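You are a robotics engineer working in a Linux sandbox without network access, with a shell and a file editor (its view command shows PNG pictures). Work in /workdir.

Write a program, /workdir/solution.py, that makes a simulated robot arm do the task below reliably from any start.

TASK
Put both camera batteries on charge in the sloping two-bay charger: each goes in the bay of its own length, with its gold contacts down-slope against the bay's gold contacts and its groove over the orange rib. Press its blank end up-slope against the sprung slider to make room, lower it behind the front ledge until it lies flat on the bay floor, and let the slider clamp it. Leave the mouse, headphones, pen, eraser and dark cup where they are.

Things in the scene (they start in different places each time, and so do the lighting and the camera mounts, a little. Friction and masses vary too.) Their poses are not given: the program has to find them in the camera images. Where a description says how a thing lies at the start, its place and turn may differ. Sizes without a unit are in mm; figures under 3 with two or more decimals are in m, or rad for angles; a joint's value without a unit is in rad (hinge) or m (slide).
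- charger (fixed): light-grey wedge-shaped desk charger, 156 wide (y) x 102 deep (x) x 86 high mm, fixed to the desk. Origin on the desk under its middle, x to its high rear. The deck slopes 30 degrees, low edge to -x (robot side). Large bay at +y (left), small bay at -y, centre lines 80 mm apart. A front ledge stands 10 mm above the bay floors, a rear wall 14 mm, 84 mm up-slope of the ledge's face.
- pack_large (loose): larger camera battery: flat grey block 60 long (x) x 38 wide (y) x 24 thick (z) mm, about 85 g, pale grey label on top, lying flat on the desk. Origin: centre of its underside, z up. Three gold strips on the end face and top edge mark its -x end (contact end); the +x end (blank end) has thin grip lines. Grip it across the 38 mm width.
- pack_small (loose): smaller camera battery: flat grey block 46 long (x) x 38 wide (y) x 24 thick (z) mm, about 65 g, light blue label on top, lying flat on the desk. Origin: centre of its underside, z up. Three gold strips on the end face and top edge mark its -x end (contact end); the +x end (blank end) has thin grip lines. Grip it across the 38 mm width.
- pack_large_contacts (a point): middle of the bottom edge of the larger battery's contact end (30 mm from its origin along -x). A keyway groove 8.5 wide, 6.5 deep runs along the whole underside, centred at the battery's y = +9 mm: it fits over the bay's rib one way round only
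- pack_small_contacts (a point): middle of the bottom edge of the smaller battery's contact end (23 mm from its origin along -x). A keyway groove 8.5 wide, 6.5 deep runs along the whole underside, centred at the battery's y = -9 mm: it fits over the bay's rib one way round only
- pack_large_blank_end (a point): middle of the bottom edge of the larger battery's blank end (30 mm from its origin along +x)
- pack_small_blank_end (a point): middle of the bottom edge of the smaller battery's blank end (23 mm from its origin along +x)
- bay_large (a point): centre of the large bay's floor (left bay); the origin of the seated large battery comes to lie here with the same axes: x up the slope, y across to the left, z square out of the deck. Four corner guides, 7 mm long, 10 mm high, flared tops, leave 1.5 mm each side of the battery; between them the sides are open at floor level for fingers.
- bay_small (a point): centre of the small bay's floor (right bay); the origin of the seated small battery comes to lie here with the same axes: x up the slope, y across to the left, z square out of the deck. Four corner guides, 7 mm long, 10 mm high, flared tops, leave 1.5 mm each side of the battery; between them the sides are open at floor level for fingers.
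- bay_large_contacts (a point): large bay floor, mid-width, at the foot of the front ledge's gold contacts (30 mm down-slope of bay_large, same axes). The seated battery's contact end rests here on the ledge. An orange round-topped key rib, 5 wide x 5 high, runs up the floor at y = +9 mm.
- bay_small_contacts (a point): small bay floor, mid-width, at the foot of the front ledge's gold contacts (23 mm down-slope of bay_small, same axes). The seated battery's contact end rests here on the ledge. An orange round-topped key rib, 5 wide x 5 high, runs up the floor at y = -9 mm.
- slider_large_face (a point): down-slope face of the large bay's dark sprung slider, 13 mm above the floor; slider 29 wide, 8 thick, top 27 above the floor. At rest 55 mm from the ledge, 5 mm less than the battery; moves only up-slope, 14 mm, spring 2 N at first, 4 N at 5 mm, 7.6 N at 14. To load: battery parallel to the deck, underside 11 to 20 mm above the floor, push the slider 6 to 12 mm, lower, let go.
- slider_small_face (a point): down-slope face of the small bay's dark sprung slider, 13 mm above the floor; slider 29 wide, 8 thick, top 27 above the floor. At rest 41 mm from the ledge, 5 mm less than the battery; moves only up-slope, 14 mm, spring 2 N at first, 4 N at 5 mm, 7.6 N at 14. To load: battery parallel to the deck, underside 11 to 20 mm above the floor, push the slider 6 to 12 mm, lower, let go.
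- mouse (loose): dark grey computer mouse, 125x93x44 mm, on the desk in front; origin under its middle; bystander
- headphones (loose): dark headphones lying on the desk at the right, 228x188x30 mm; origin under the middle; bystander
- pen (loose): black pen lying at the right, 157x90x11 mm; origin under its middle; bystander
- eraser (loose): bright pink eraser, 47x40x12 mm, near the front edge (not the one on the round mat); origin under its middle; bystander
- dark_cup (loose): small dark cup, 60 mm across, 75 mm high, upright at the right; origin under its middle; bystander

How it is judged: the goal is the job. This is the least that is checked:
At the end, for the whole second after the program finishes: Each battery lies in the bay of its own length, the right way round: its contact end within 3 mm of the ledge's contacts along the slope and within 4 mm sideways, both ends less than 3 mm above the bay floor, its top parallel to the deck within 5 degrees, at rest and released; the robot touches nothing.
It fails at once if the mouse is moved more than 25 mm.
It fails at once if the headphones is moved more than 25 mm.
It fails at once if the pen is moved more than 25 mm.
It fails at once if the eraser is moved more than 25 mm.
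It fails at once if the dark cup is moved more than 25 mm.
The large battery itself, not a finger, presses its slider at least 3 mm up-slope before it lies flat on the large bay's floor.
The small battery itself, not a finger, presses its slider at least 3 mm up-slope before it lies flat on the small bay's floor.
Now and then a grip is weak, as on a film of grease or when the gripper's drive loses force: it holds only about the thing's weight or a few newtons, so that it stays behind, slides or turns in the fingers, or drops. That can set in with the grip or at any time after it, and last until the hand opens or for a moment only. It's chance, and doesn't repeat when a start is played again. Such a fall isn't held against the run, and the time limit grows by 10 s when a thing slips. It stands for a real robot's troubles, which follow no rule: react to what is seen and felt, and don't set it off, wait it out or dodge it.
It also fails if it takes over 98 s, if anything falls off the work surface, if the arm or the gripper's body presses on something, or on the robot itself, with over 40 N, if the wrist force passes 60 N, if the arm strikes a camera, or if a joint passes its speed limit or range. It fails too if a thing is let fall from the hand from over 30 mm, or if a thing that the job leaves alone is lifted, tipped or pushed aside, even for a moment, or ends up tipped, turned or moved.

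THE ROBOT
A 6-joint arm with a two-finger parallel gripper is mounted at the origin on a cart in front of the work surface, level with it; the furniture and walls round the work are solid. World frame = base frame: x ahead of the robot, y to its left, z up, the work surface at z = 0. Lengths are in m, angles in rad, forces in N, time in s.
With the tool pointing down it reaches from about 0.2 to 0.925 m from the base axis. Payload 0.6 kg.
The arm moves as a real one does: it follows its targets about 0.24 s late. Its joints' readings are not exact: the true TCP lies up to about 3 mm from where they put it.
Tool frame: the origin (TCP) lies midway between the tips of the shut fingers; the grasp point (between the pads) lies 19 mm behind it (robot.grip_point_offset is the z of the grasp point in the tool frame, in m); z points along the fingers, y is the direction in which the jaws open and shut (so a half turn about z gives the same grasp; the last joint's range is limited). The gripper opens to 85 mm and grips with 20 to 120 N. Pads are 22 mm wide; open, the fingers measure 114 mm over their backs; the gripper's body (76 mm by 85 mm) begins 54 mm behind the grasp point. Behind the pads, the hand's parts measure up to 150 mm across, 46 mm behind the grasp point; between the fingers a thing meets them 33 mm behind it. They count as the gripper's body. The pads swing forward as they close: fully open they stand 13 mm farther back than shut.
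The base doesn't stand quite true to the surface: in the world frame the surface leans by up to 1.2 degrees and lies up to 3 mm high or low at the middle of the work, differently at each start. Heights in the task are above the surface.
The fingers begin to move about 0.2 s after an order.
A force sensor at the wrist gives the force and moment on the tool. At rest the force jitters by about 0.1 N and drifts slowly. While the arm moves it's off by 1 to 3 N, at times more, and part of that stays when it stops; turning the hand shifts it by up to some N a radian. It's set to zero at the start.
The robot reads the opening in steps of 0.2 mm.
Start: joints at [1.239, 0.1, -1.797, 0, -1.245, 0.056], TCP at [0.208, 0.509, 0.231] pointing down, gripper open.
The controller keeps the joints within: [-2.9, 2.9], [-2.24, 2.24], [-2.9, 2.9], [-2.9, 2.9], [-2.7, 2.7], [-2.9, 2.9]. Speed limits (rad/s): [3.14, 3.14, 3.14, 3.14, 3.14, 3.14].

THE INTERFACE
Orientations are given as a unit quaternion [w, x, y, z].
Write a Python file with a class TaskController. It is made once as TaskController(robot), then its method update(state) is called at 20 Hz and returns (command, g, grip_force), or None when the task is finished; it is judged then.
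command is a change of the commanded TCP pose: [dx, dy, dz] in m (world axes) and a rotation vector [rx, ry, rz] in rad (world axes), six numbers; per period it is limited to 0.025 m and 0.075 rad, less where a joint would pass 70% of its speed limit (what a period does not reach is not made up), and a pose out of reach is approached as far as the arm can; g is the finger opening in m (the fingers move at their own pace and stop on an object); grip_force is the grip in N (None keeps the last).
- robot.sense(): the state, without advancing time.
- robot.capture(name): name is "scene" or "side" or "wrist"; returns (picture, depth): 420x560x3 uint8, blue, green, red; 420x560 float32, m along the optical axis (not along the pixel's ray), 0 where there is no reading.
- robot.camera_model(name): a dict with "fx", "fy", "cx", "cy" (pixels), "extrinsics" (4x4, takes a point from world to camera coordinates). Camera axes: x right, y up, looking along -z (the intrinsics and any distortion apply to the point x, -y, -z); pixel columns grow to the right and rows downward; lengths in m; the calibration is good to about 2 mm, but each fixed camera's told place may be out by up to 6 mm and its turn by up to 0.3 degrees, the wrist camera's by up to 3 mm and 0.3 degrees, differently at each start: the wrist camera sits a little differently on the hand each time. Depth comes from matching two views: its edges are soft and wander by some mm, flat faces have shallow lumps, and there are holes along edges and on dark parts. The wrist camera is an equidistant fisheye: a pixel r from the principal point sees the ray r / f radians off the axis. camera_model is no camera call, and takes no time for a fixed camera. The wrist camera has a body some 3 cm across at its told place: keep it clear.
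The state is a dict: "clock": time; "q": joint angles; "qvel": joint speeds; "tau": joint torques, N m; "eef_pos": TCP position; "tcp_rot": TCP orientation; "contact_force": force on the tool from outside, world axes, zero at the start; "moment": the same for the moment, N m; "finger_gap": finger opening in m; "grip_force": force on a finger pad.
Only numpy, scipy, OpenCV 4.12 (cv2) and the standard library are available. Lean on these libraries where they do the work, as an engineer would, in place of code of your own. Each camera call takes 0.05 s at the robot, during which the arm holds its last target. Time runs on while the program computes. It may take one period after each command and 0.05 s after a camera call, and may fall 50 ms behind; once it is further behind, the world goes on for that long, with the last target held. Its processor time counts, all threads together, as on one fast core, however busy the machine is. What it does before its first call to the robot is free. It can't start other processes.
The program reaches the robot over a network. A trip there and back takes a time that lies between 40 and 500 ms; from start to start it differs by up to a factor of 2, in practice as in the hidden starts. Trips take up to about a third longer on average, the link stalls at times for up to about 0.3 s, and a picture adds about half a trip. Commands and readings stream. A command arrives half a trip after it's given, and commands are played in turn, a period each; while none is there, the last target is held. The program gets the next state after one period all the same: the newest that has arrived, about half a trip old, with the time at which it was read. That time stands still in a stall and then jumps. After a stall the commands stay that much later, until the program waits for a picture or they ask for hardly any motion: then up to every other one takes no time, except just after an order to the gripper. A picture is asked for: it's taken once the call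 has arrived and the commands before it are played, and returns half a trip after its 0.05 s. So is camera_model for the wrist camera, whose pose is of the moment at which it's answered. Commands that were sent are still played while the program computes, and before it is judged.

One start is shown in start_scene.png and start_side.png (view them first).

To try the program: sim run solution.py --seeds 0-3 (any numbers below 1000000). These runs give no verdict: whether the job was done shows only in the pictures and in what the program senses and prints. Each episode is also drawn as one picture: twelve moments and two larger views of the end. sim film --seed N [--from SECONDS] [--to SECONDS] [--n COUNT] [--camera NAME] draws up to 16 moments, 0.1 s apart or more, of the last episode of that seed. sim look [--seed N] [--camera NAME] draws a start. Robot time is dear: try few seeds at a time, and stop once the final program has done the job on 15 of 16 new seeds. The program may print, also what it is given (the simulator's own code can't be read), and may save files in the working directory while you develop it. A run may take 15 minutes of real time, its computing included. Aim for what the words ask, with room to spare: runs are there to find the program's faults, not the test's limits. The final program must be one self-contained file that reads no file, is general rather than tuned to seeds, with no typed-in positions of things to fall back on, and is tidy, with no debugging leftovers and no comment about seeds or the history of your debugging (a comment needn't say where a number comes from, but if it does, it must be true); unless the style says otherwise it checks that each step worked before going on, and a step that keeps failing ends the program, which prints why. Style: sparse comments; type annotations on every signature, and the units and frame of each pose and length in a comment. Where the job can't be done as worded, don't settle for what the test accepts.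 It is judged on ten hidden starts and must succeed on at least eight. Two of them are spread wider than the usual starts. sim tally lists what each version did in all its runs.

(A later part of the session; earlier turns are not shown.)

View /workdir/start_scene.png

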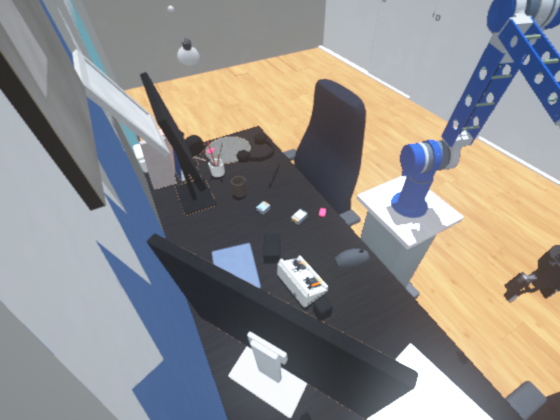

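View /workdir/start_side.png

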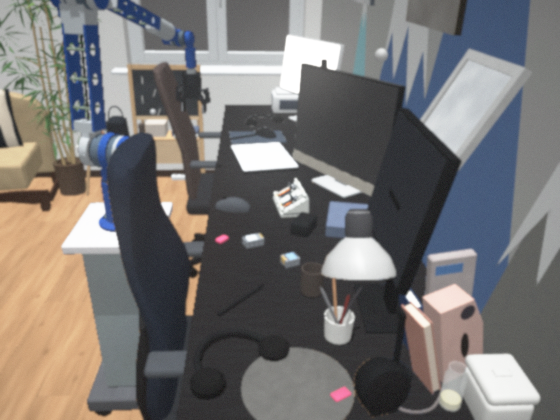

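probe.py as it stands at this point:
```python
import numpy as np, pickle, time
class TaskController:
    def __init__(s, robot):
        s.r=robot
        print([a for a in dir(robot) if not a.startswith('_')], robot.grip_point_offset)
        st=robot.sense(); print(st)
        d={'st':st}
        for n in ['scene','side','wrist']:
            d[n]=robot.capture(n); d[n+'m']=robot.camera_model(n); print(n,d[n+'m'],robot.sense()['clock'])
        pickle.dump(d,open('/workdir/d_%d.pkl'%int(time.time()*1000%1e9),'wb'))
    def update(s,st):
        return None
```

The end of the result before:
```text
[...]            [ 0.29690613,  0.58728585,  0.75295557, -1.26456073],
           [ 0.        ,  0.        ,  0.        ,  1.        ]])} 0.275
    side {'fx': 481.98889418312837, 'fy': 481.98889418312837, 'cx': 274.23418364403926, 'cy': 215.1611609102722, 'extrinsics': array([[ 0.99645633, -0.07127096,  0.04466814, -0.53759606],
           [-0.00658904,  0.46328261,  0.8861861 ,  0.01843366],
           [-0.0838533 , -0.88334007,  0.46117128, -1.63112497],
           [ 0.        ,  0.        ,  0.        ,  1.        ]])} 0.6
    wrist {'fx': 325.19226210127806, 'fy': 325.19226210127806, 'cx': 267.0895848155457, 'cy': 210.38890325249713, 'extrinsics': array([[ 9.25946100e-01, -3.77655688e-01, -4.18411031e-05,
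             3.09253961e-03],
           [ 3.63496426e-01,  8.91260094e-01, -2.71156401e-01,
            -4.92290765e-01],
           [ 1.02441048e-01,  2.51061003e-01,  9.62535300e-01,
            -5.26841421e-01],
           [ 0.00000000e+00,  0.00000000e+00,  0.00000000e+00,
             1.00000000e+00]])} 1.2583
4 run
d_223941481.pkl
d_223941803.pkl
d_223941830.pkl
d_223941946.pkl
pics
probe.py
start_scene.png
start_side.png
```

```bash
cd /workdir; ls pics; cat > an.py <<'E'
import numpy as np, pickle, glob, cv2
from scipy.spatial.transform import Rotation as R
np.set_printoptions(precision=4,suppress=True)
def cloud(img,dep,m,fish=False):
    v,u=np.mgrid[:420,:560]
    x=(u-m['cx'])/m['fx'];y=(v-m['cy'])/m['fy']
    if fish:
        r=np.hypot(x,y)+1e-9;k=np.tan(r)/r;x=x*k;y=y*k
    P=np.stack([x*dep,-y*dep,-dep],-1)
    T=np.linalg.inv(m['extrinsics'])
    return P@T[:3,:3].T+T[:3,3]
if __name__=='__main__':
  rows=[]
  for f in sorted(glob.glob('d_*.pkl')):
    d=pickle.load(open(f,'rb'))
    st=d['st'];Tt=np.eye(4);Tt[:3,:3]=R.from_quat(st['tcp_rot'],scalar_first=True).as_matrix();Tt[:3,3]=st['eef_pos']
    print(np.linalg.inv(Tt)@np.linalg.inv(d['wristm']['extrinsics']))
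    row=[]
    for n in ['scene','side']:
        print(np.linalg.inv(d[n+'m']['extrinsics'])[:3,3])
        P=cloud(*d[n],d[n+'m']);ok=d[n][1]>0
        P=P[ok];C=d[n][0][ok];o=np.argsort(P[:,2]);P=P[o];C=C[o]
        im=np.full((480,400,3),(0,80,0),np.uint8);h=im.copy()
        for p,c in zip(P,C):
            if -0.05<p[2]<0.7 and 0<p[0]<1 and abs(p[1])<.6:
                cv2.circle(im,(int(p[0]*400),int((.6-p[1])*400)),1,c.tolist(),-1)
                cv2.circle(h,(int(p[0]*400),int((.6-p[1])*400)),1,cv2.applyColorMap(np.uint8([[np.clip(p[2]/.5*255+10,0,255)]]),cv2.COLORMAP_JET)[0,0].tolist(),-1)
        row+=[im,h]
    rows.append(np.hstack(row))
  cv2.imwrite('o.png',np.vstack(rows[:3]))
  cv2.imwrite('w.png',np.hstack([d['wrist'][0],cv2.applyColorMap(np.uint8(np.clip(d['wrist'][1]*200,0,255)),2)]))
  cv2.imwrite('s.png',np.vstack([np.hstack([cv2.resize(pickle.load(open(f,'rb'))[n][0][150:350,190:390],None,fx=2.2,fy=2.2) for f in sorted(glob.glob('d_*.pkl'))]) for n in ['scene','side']]))
E
python3 an.py
```

View /workdir/o.png

View /workdir/w.png

View /workdir/s.png

```text
[[ 0.0006  0.963   0.2693  0.0671]
 [ 1.     -0.0006 -0.0001 -0.0034]
 [ 0.0001  0.2693 -0.963  -0.1434]
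 [ 0.      0.      0.      1.    ]]
[0.8651 0.5197 0.9145]
[ 0.4149 -1.4891  0.7451]
[[ 0.0006  0.963   0.2693  0.0671]
 [ 1.     -0.0006 -0.0001 -0.0034]
 [ 0.0001  0.2693 -0.963  -0.1434]
 [ 0.      0.      0.      1.    ]]
[0.8514 0.5359 0.9257]
[ 0.399  -1.4877  0.7599]
[[ 0.0006  0.963   0.2693  0.0671]
 [ 1.     -0.0006 -0.0001 -0.0034]
 [ 0.0001  0.2693 -0.963  -0.1434]
 [ 0.      0.      0.      1.    ]]
[0.8959 0.5492 0.9003]
[ 0.4452 -1.4749  0.7832]
[[ 0.0006  0.9631  0.2693  0.0671]
 [ 1.     -0.0006 -0.0001 -0.0034]
 [ 0.0001  0.2693 -0.9631 -0.1434]
 [ 0.      0.      0.      1.    ]]
[0.8569 0.5168 0.923 ]
[ 0.4346 -1.4915  0.756 ]
```

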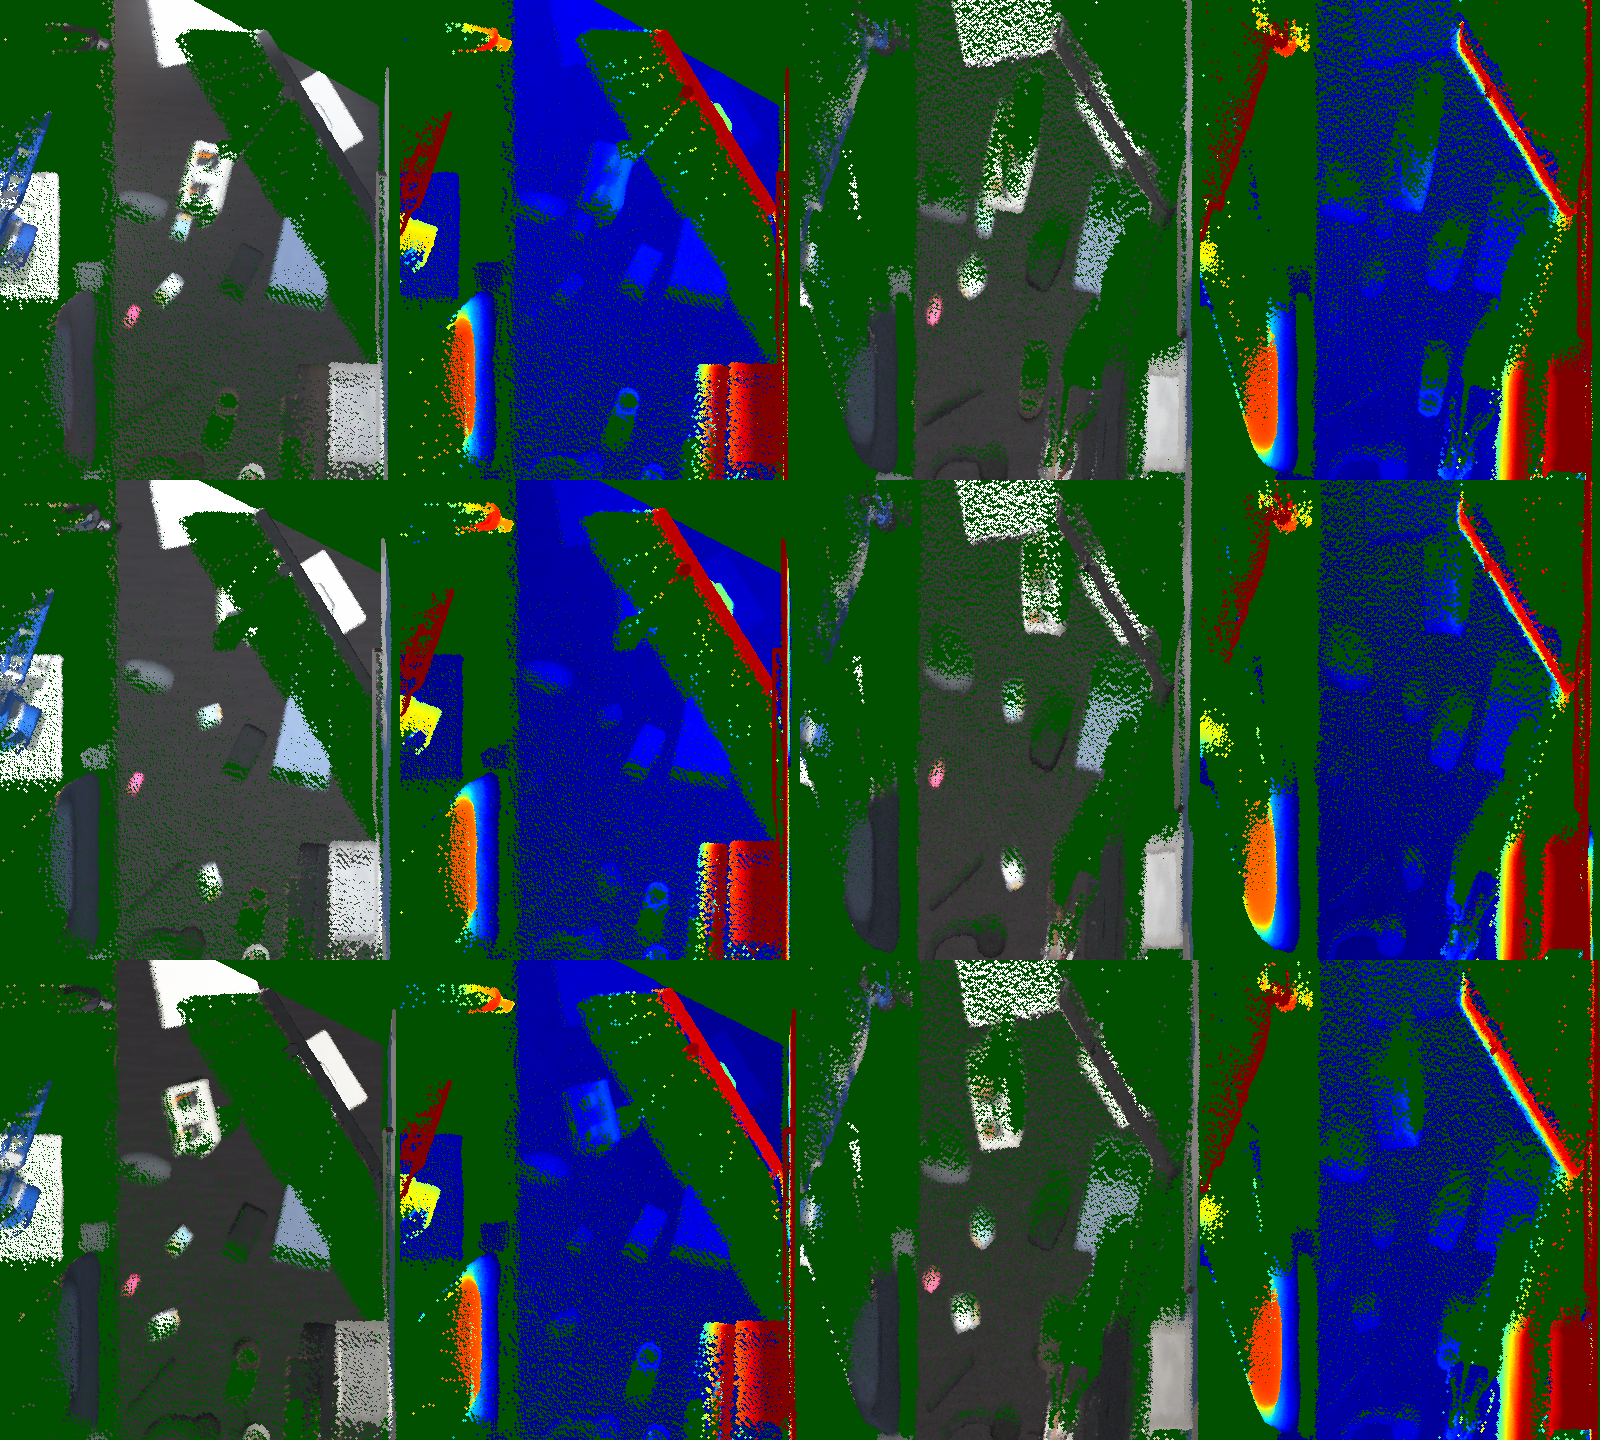

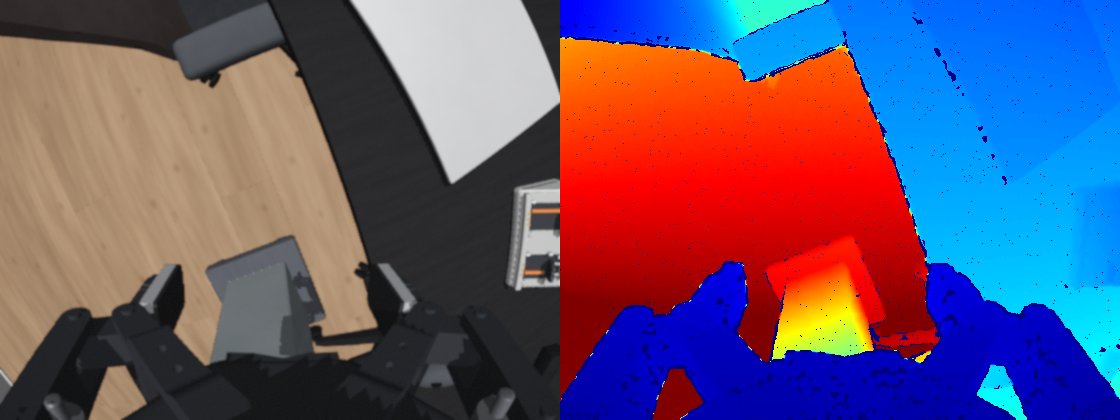

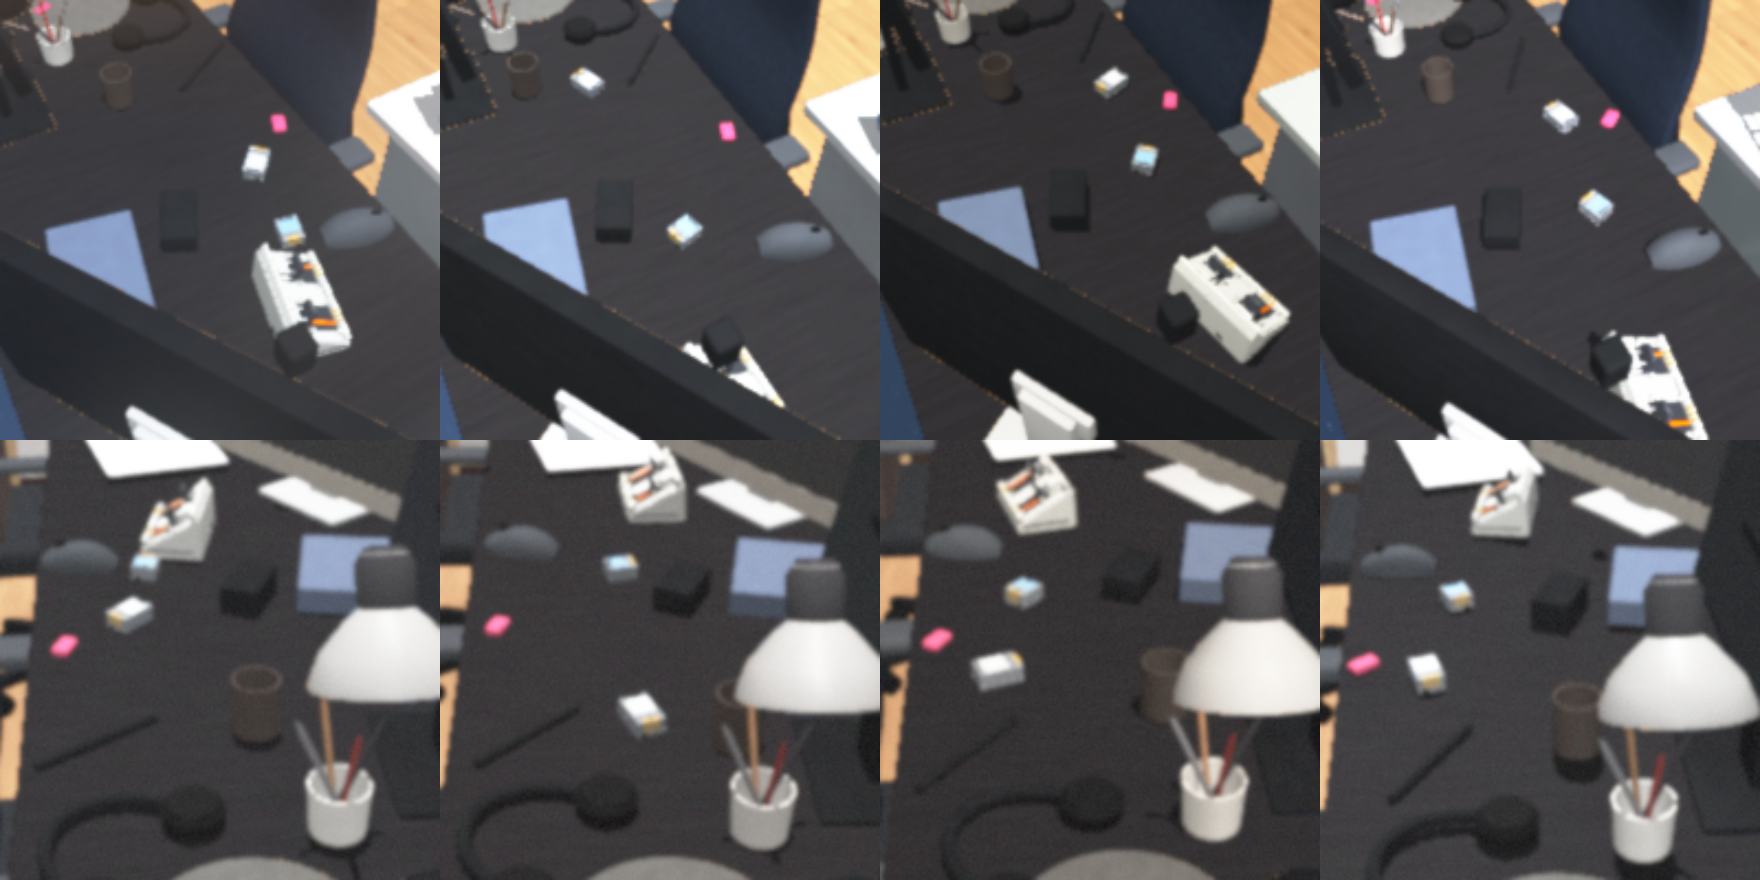

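```bash
cd /workdir; python3 -c "
import pickle,glob
for f in sorted(glob.glob('d_*.pkl')): print(f,pickle.load(open(f,'rb'))['scenem']['extrinsics'][0,3])"
cat > probe.py <<'E'
import numpy as np, pickle, time
from scipy.spatial.transform import Rotation as R
def ori(yaw,tilt=0): return R.from_euler('ZYX',[yaw,-tilt,np.pi])
class TaskController:
    def __init__(s, robot):
        s.r=robot; s.st=robot.sense(); s.p=s.st['eef_pos'].copy(); s.R=R.from_quat(s.st['tcp_rot'],scalar_first=True)
        s.g=.085; s.log=[]; s.shots=[]; s.gen=s.run()
    def move(s,p,r,v=.25,w=1.0):
        p=np.array(p);d=p-s.p;rv=(r*s.R.inv()).as_rotvec()
        n=int(max(np.linalg.norm(d)/v,np.linalg.norm(rv)/w,.3)*1.5*20)+1
        u=np.linspace(0,1,n+1);u=np.diff(u*u*(3-2*u))
        for k in u:
            s.p=s.p+k*d; s.R=R.from_rotvec(k*rv)*s.R
            yield np.r_[k*d,k*rv]
        yield from s.wait(20)
    def wait(s,n):
        for i in range(n): yield np.zeros(6)
    def shot(s):
        c=s.r.capture('wrist');m=s.r.camera_model('wrist');st=s.r.sense()
        s.shots.append((c,m,st)); print(st['clock'],st['eef_pos']-s.p,st['q'].round(2),st['contact_force'].round(2))
    def run(s):
        yield from s.move([.45,.2,.25],ori(0)); s.shot()
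        yield from s.move([.45,-.15,.25],ori(0)); s.shot()
        yield from s.move([.42,-.12,.08],ori(.8)); s.shot()
        yield from s.move([.455,.035,.15],ori(1.4)); s.shot()
        yield from s.move([.455,.035,.10],ori(0)); s.shot()
        yield from s.move([.455,.17,.17],ori(-.25,.52)); s.shot()
        yield from s.move([.485,.165,.12],ori(-.25,.52)); s.shot()
        yield from s.move([.48,.165,.14],ori(-.25,0)); s.shot()
        s.g=.038
        yield from s.wait(25); s.shot()
        s.g=0
        yield from s.wait(25); s.shot()
        pickle.dump((s.log,s.shots),open('/workdir/p1.pkl','wb'))
    def update(s,st):
        s.st=st; s.log.append((st,s.p.copy(),s.g))
        c=next(s.gen,None)
        return None if c is None else (c,s.g,40)
E
```

```text
d_223941481.pkl 0.5092729777402348
d_223941803.pkl 0.5178506709744827
d_223941830.pkl 0.5436263857675377
d_223941946.pkl 0.5271974179405404
```

```bash
cd /workdir; sim run probe.py --seeds 0; python3 -c "
import pickle,cv2,numpy as np
l,s=pickle.load(open('p1.pkl','rb'))
im=[x[0][0] for x in s][:9]
cv2.imwrite('o.png',np.vstack([np.hstack(im[i:i+3]) for i in (0,3,6)]))
"; ls pics
```

View /workdir/o.png

```text
seed 0: ran (27.53 s)
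  peaks (forces smoothed over 0.04 s; joint_speed as a share of its limit): {'wrist_N': 0.62, 'joint_speed': 0.52}
  printed:
    3.7583 [0.00023304 0.0005708  0.00067098] [ 0.48 -0.04 -1.9  -0.   -1.28  0.48] [ 1.44 -1.35 -0.14]
    7.3167 [0.00021846 0.00058776 0.00066662] [-0.26 -0.08 -1.94  0.   -1.28 -0.26] [ 1.45 -1.27 -0.01]
    9.9667 [0.00023719 0.00059865 0.00068012] [-0.21  0.03 -2.19  0.   -0.92 -1.01] [ 0.49 -0.37 -0.1 ]
    12.4083 [0.00022327 0.00059705 0.00067928] [ 0.15 -0.03 -2.09  0.   -1.07 -1.26] [-0.51  0.17 -0.1 ]
    15.9417 [0.00022528 0.00059474 0.0006716 ] [ 0.15  0.04 -2.14 -0.   -0.96  0.15] [ 1.5  -1.34  0.15]
    18.3 [0.00023422 0.0005723  0.00066789] [ 0.65 -0.2  -2.33 -0.6  -0.76  1.3 ] [ 1.58 -2.03  0.87]
    20.1667 [0.00021561 0.00059685 0.00067963] [ 0.59 -0.06 -2.33 -0.69 -0.62  1.36] [ 1.35 -1.71  1.15]
    22.525 [0.00022366 0.00058131 0.00066522] [ 0.39  0.1  -1.99 -0.   -1.06  0.64] [ 1.62 -1.73 -0.12]
    24.3583 [0.00023444 0.00058379 0.00067465] [ 0.39  0.1  -1.99 -0.   -1.06  0.64] [ 1.54 -1.61 -0.15]
    26.1583 [0.00023944 0.00058794 0.00068249] [ 0.39  0.1  -1.99 -0.   -1.06  0.64] [ 1.53 -1.8  -0.23]
seed 0 drawn, picture: /workdir/pics/film_5_0.png
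1 run
film_5_0.png
```

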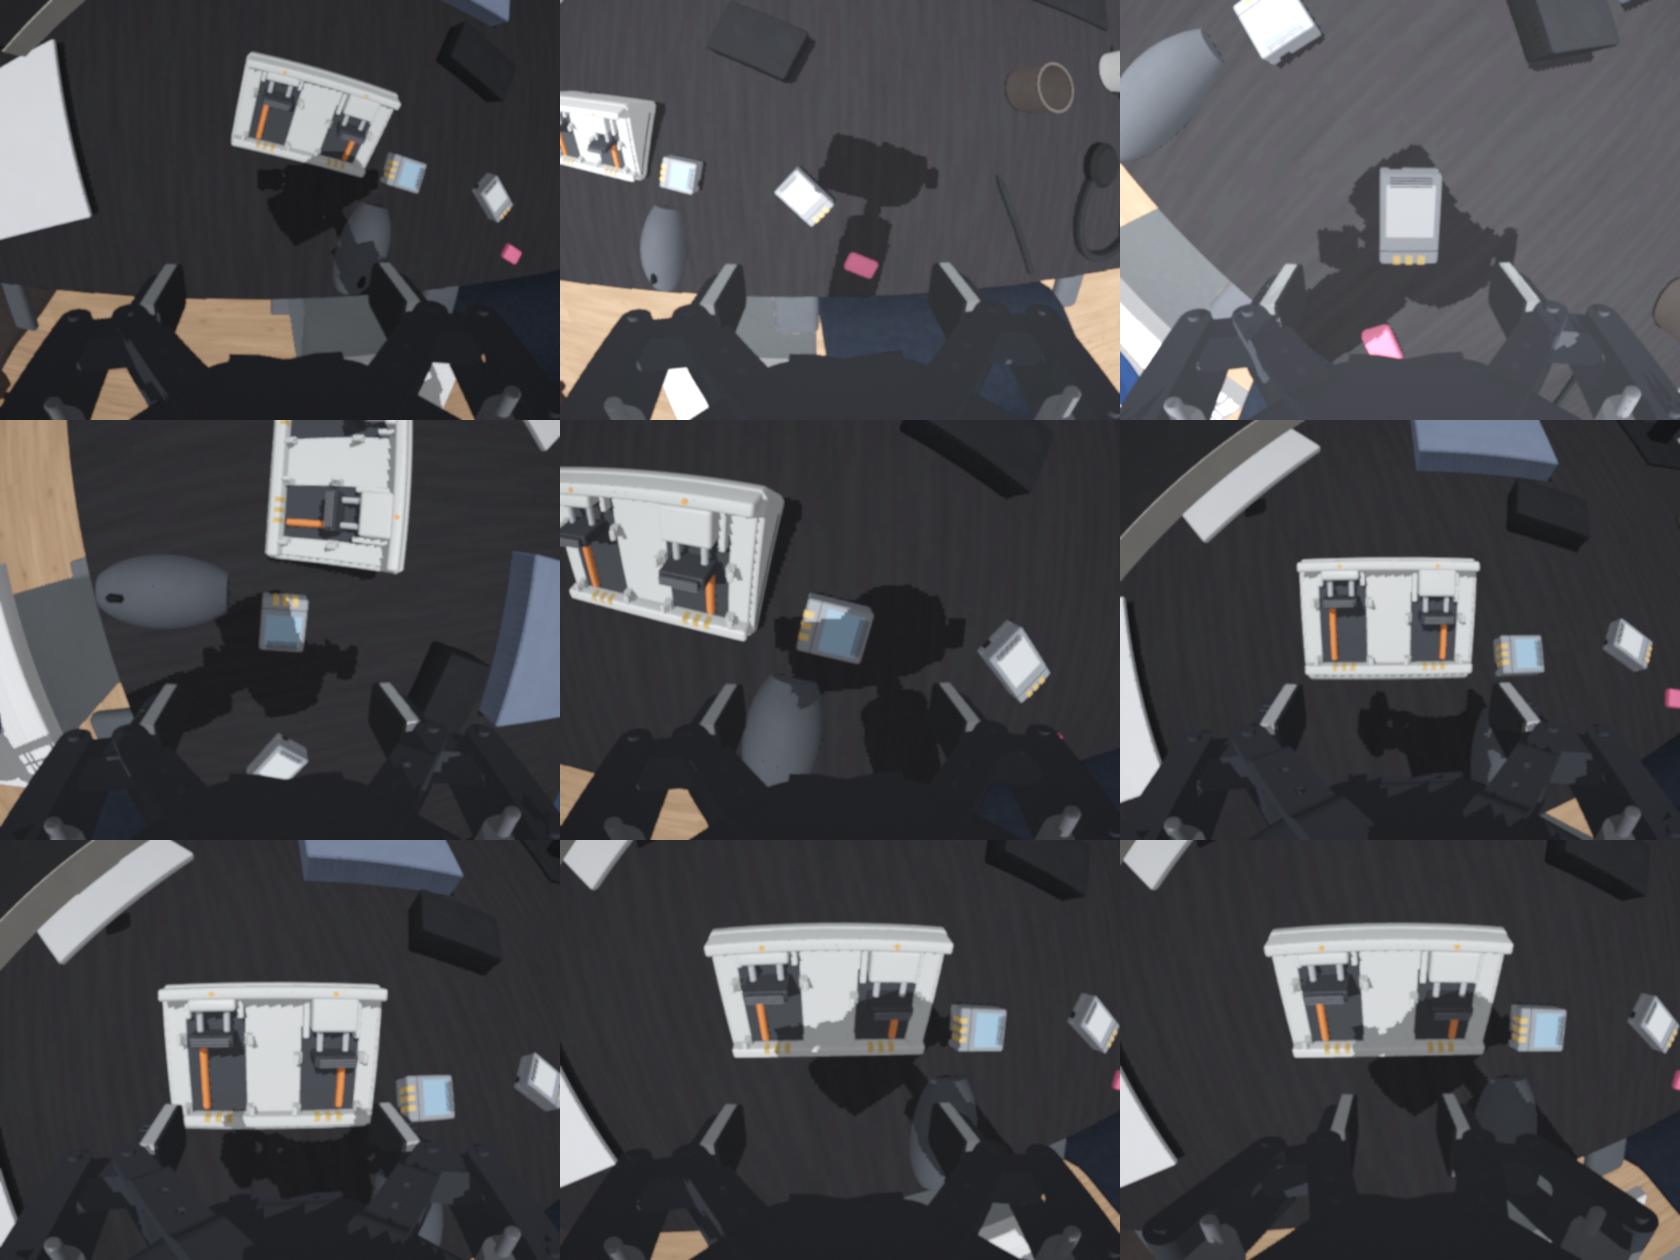

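```bash
cd /workdir; cat > an2.py <<'E'
from an import *
l,s=pickle.load(open('p1.pkl','rb'))
def z(im,x,y,w,h,k): return cv2.resize(im[y:y+h,x:x+w],None,fx=k,fy=k,interpolation=cv2.INTER_CUBIC)
def hm(i,n=None):
    (im,d),m,st=s[i];P=cloud(im,d,m,True)
    h=P[...,2]/.035 if n is None else (P@n-np.median((P@n)[200:260,255:290])+.005)/.035
    o=cv2.applyColorMap(np.uint8(np.clip(h*220+20,0,255)),cv2.COLORMAP_TURBO);o[d==0]=0;return o
n=R.from_euler('ZY',[-.25,-.5236]).apply([0,0,1])
a=np.hstack([z(s[6][0][0],150,135,250,170,4),z(s[2][0][0],210,130,170,170,4)])
b=np.hstack([z(hm(6,n),150,135,250,170,4),z(hm(2),210,130,170,170,4)])
cv2.imwrite('o.png',np.vstack([a,b]))
for (im,d),m,st in s:
    Tt=np.eye(4);Tt[:3,:3]=R.from_quat(st['tcp_rot'],scalar_first=True).as_matrix();Tt[:3,3]=st['eef_pos']
    T=np.linalg.inv(Tt)@np.linalg.inv(m['extrinsics']);print(T[:3,3]*1e3,R.from_matrix(T[:3,:3]).as_rotvec())
    P=cloud(im,d,m,True);ok=(d>0)&(abs(P[...,2])<.012)&(P[...,0]>.3)&(d<.45);Q=P[ok]
    for i in range(5):
        A=np.c_[Q[:,0]-.5,Q[:,1],np.ones(len(Q))];c=np.linalg.lstsq(A,Q[:,2],rcond=None)[0];r=Q[:,2]-A@c;Q=Q[abs(r)<2.5*r.std()]
    print('   plane',c,r.std())
for st,p,g in l[-55:]: print(round(st['clock'],2),g,round(st['finger_gap'],4),st['grip_force'],st['contact_force'])
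E
python3 an2.py
```

View /workdir/o.png

View /workdir/pics/film_5_0.png

```text
[  67.0814   -3.4113 -143.3903] [2.0762 2.075  0.2848]
   plane [-0.0035  0.0199  0.0075] 0.0007620532187358869
[  67.0811   -3.4091 -143.3925] [2.0762 2.075  0.2848]
   plane [0.0002 0.02   0.011 ] 0.000762716396165759
[  67.0836   -3.4153 -143.3864] [2.0762 2.075  0.2848]
   plane [-0.0028  0.0171  0.0091] 0.0006264187034042405
[  67.0811   -3.4121 -143.3902] [2.0762 2.075  0.2848]
   plane [-0.0047  0.0147  0.0085] 0.0006577112753198938
[  67.0807   -3.4099 -143.3887] [2.0762 2.075  0.2848]
   plane [-0.0016  0.0197  0.0083] 0.0006408822516785868
[  67.0825   -3.4079 -143.3867] [2.0762 2.075  0.2848]
   plane [-0.0037  0.0138  0.0066] 0.0006644934816990484
[  67.0833   -3.4103 -143.3902] [2.0762 2.075  0.2848]
   plane [-0.003   0.0134  0.0065] 0.0006222620818663162
[  67.0816   -3.4078 -143.3911] [2.0762 2.075  0.2848]
   plane [-0.0019  0.0196  0.0073] 0.0006610331873460924
[  67.0819   -3.4114 -143.3941] [2.0762 2.075  0.2848]
   plane [-0.0019  0.0196  0.0073] 0.0006645988656854431
[  67.0801   -3.4077 -143.3852] [2.0762 2.075  0.2848]
   plane [-0.0019  0.0196  0.0073] 0.0006736912999828483
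21.75 0.085 0.085 0.0 [ 1.5831 -1.3917 -0.1966]
21.82 0.085 0.085 0.0 [ 1.7378 -1.6693 -0.0745]
21.87 0.085 0.085 0.0 [ 1.7881 -1.7221  0.1   ]
21.92 0.085 0.085 0.0 [ 1.5775 -1.7112  0.1224]
21.97 0.085 0.085 0.0 [ 1.7124 -1.7616  0.0097]
22.57 0.038 0.085 0.0 [ 1.5051 -1.5542 -0.0064]
22.62 0.038 0.085 0.0 [ 1.6781 -1.7019 -0.0225]
22.67 0.038 0.085 0.0 [ 1.4061 -1.8738 -0.026 ]
22.73 0.038 0.085 0.0 [ 1.5763 -1.7966 -0.2197]
22.77 0.038 0.085 0.0 [ 1.6002 -1.7308  0.0175]
22.82 0.038 0.085 0.0 [ 1.7708 -1.5067 -0.2668]
22.87 0.038 0.0845 0.0 [ 1.9543 -1.4954 -0.056 ]
22.89 0.038 0.0816 0.0 [ 1.7539 -1.6201 -0.0177]
22.96 0.038 0.0728 0.0 [ 1.3584 -1.5056 -0.1027]
23.02 0.038 0.0646 0.0 [ 1.6194 -1.6797  0.1187]
23.07 0.038 0.0561 0.0 [ 1.7507 -1.8149  0.0561]
23.12 0.038 0.0486 0.0 [ 1.5195 -1.7353  0.1442]
23.16 0.038 0.0435 0.0 [ 1.4592 -1.6585  0.0959]
23.19 0.038 0.0389 0.0 [ 1.6362 -1.7903  0.0254]
23.27 0.038 0.038 0.0 [ 1.6995 -1.6953 -0.1932]
23.32 0.038 0.038 0.0 [ 1.442  -1.6794 -0.0612]
23.38 0.038 0.038 0.0 [ 1.5776 -1.5549 -0.164 ]
23.41 0.038 0.038 0.0 [ 1.4864 -1.6625  0.022 ]
23.46 0.038 0.038 0.0 [ 1.6492 -1.7058  0.109 ]
23.52 0.038 0.038 0.0 [ 1.5533 -1.629   0.0752]
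23.58 0.038 0.038 0.0 [ 1.7203 -1.5884 -0.2276]
23.62 0.038 0.038 0.0 [ 1.6787 -1.8051 -0.14  ]
23.68 0.038 0.038 0.0 [ 1.5533 -1.8388  0.1029]
23.71 0.038 0.038 0.0 [ 1.5848 -1.6564 -0.1908]
23.77 0.038 0.038 0.0 [ 1.6396 -1.6404  0.0234]
24.42 0 0.038 0.0 [ 1.5619 -1.6285 -0.0385]
24.47 0 0.038 0.0 [ 1.6081 -1.6714 -0.0085]
24.5 0 0.038 0.0 [ 1.6083 -1.7991 -0.0787]
24.5 0 0.038 0.0 [ 1.6083 -1.7991 -0.0787]
24.62 0 0.038 0.0 [ 1.5753 -1.5124 -0.0852]
24.67 0 0.038 0.0 [ 1.5574 -1.6742 -0.1408]
24.68 0 0.038 0.0 [ 1.6495 -1.6331 -0.0536]
24.77 0 0.0296 0.0 [ 1.5763 -1.8104 -0.1863]
24.81 0 0.0234 0.0 [ 1.4182 -1.7123 -0.1461]
24.85 0 0.0172 0.0 [ 1.5259 -1.7591 -0.1329]
24.92 0 0.0071 0.0 [ 1.5666 -1.6929 -0.0706]
24.94 0 0.0035 0.0 [ 1.6978 -1.7171 -0.2274]
25.02 0 0.0 0.0 [ 1.5317 -1.4764  0.0841]
25.07 0 0.0 0.0 [ 1.6506 -1.563   0.0418]
25.11 0 0.0 0.0 [ 1.529  -1.7229 -0.2477]
25.17 0 0.0 0.0 [ 1.568  -1.6542 -0.1752]
25.22 0 0.0 0.0 [ 1.6207 -1.772   0.0765]
25.25 0 0.0 0.0 [ 1.6579 -1.8056 -0.0793]
25.29 0 0.0 0.0 [ 1.6703 -1.7041  0.1701]
25.36 0 0.0 0.0 [ 1.7037 -1.6704 -0.1719]
25.41 0 0.0 0.0 [ 1.5356 -1.5021 -0.0913]
25.48 0 0.0 0.0 [ 1.6727 -1.5423 -0.1398]
25.52 0 0.0 0.0 [ 1.6073 -1.525  -0.1548]
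25.57 0 0.0 0.0 [ 1.6536 -1.8274 -0.3324]
25.61 0 0.0 0.0 [ 1.6769 -1.7065 -0.0377]
```

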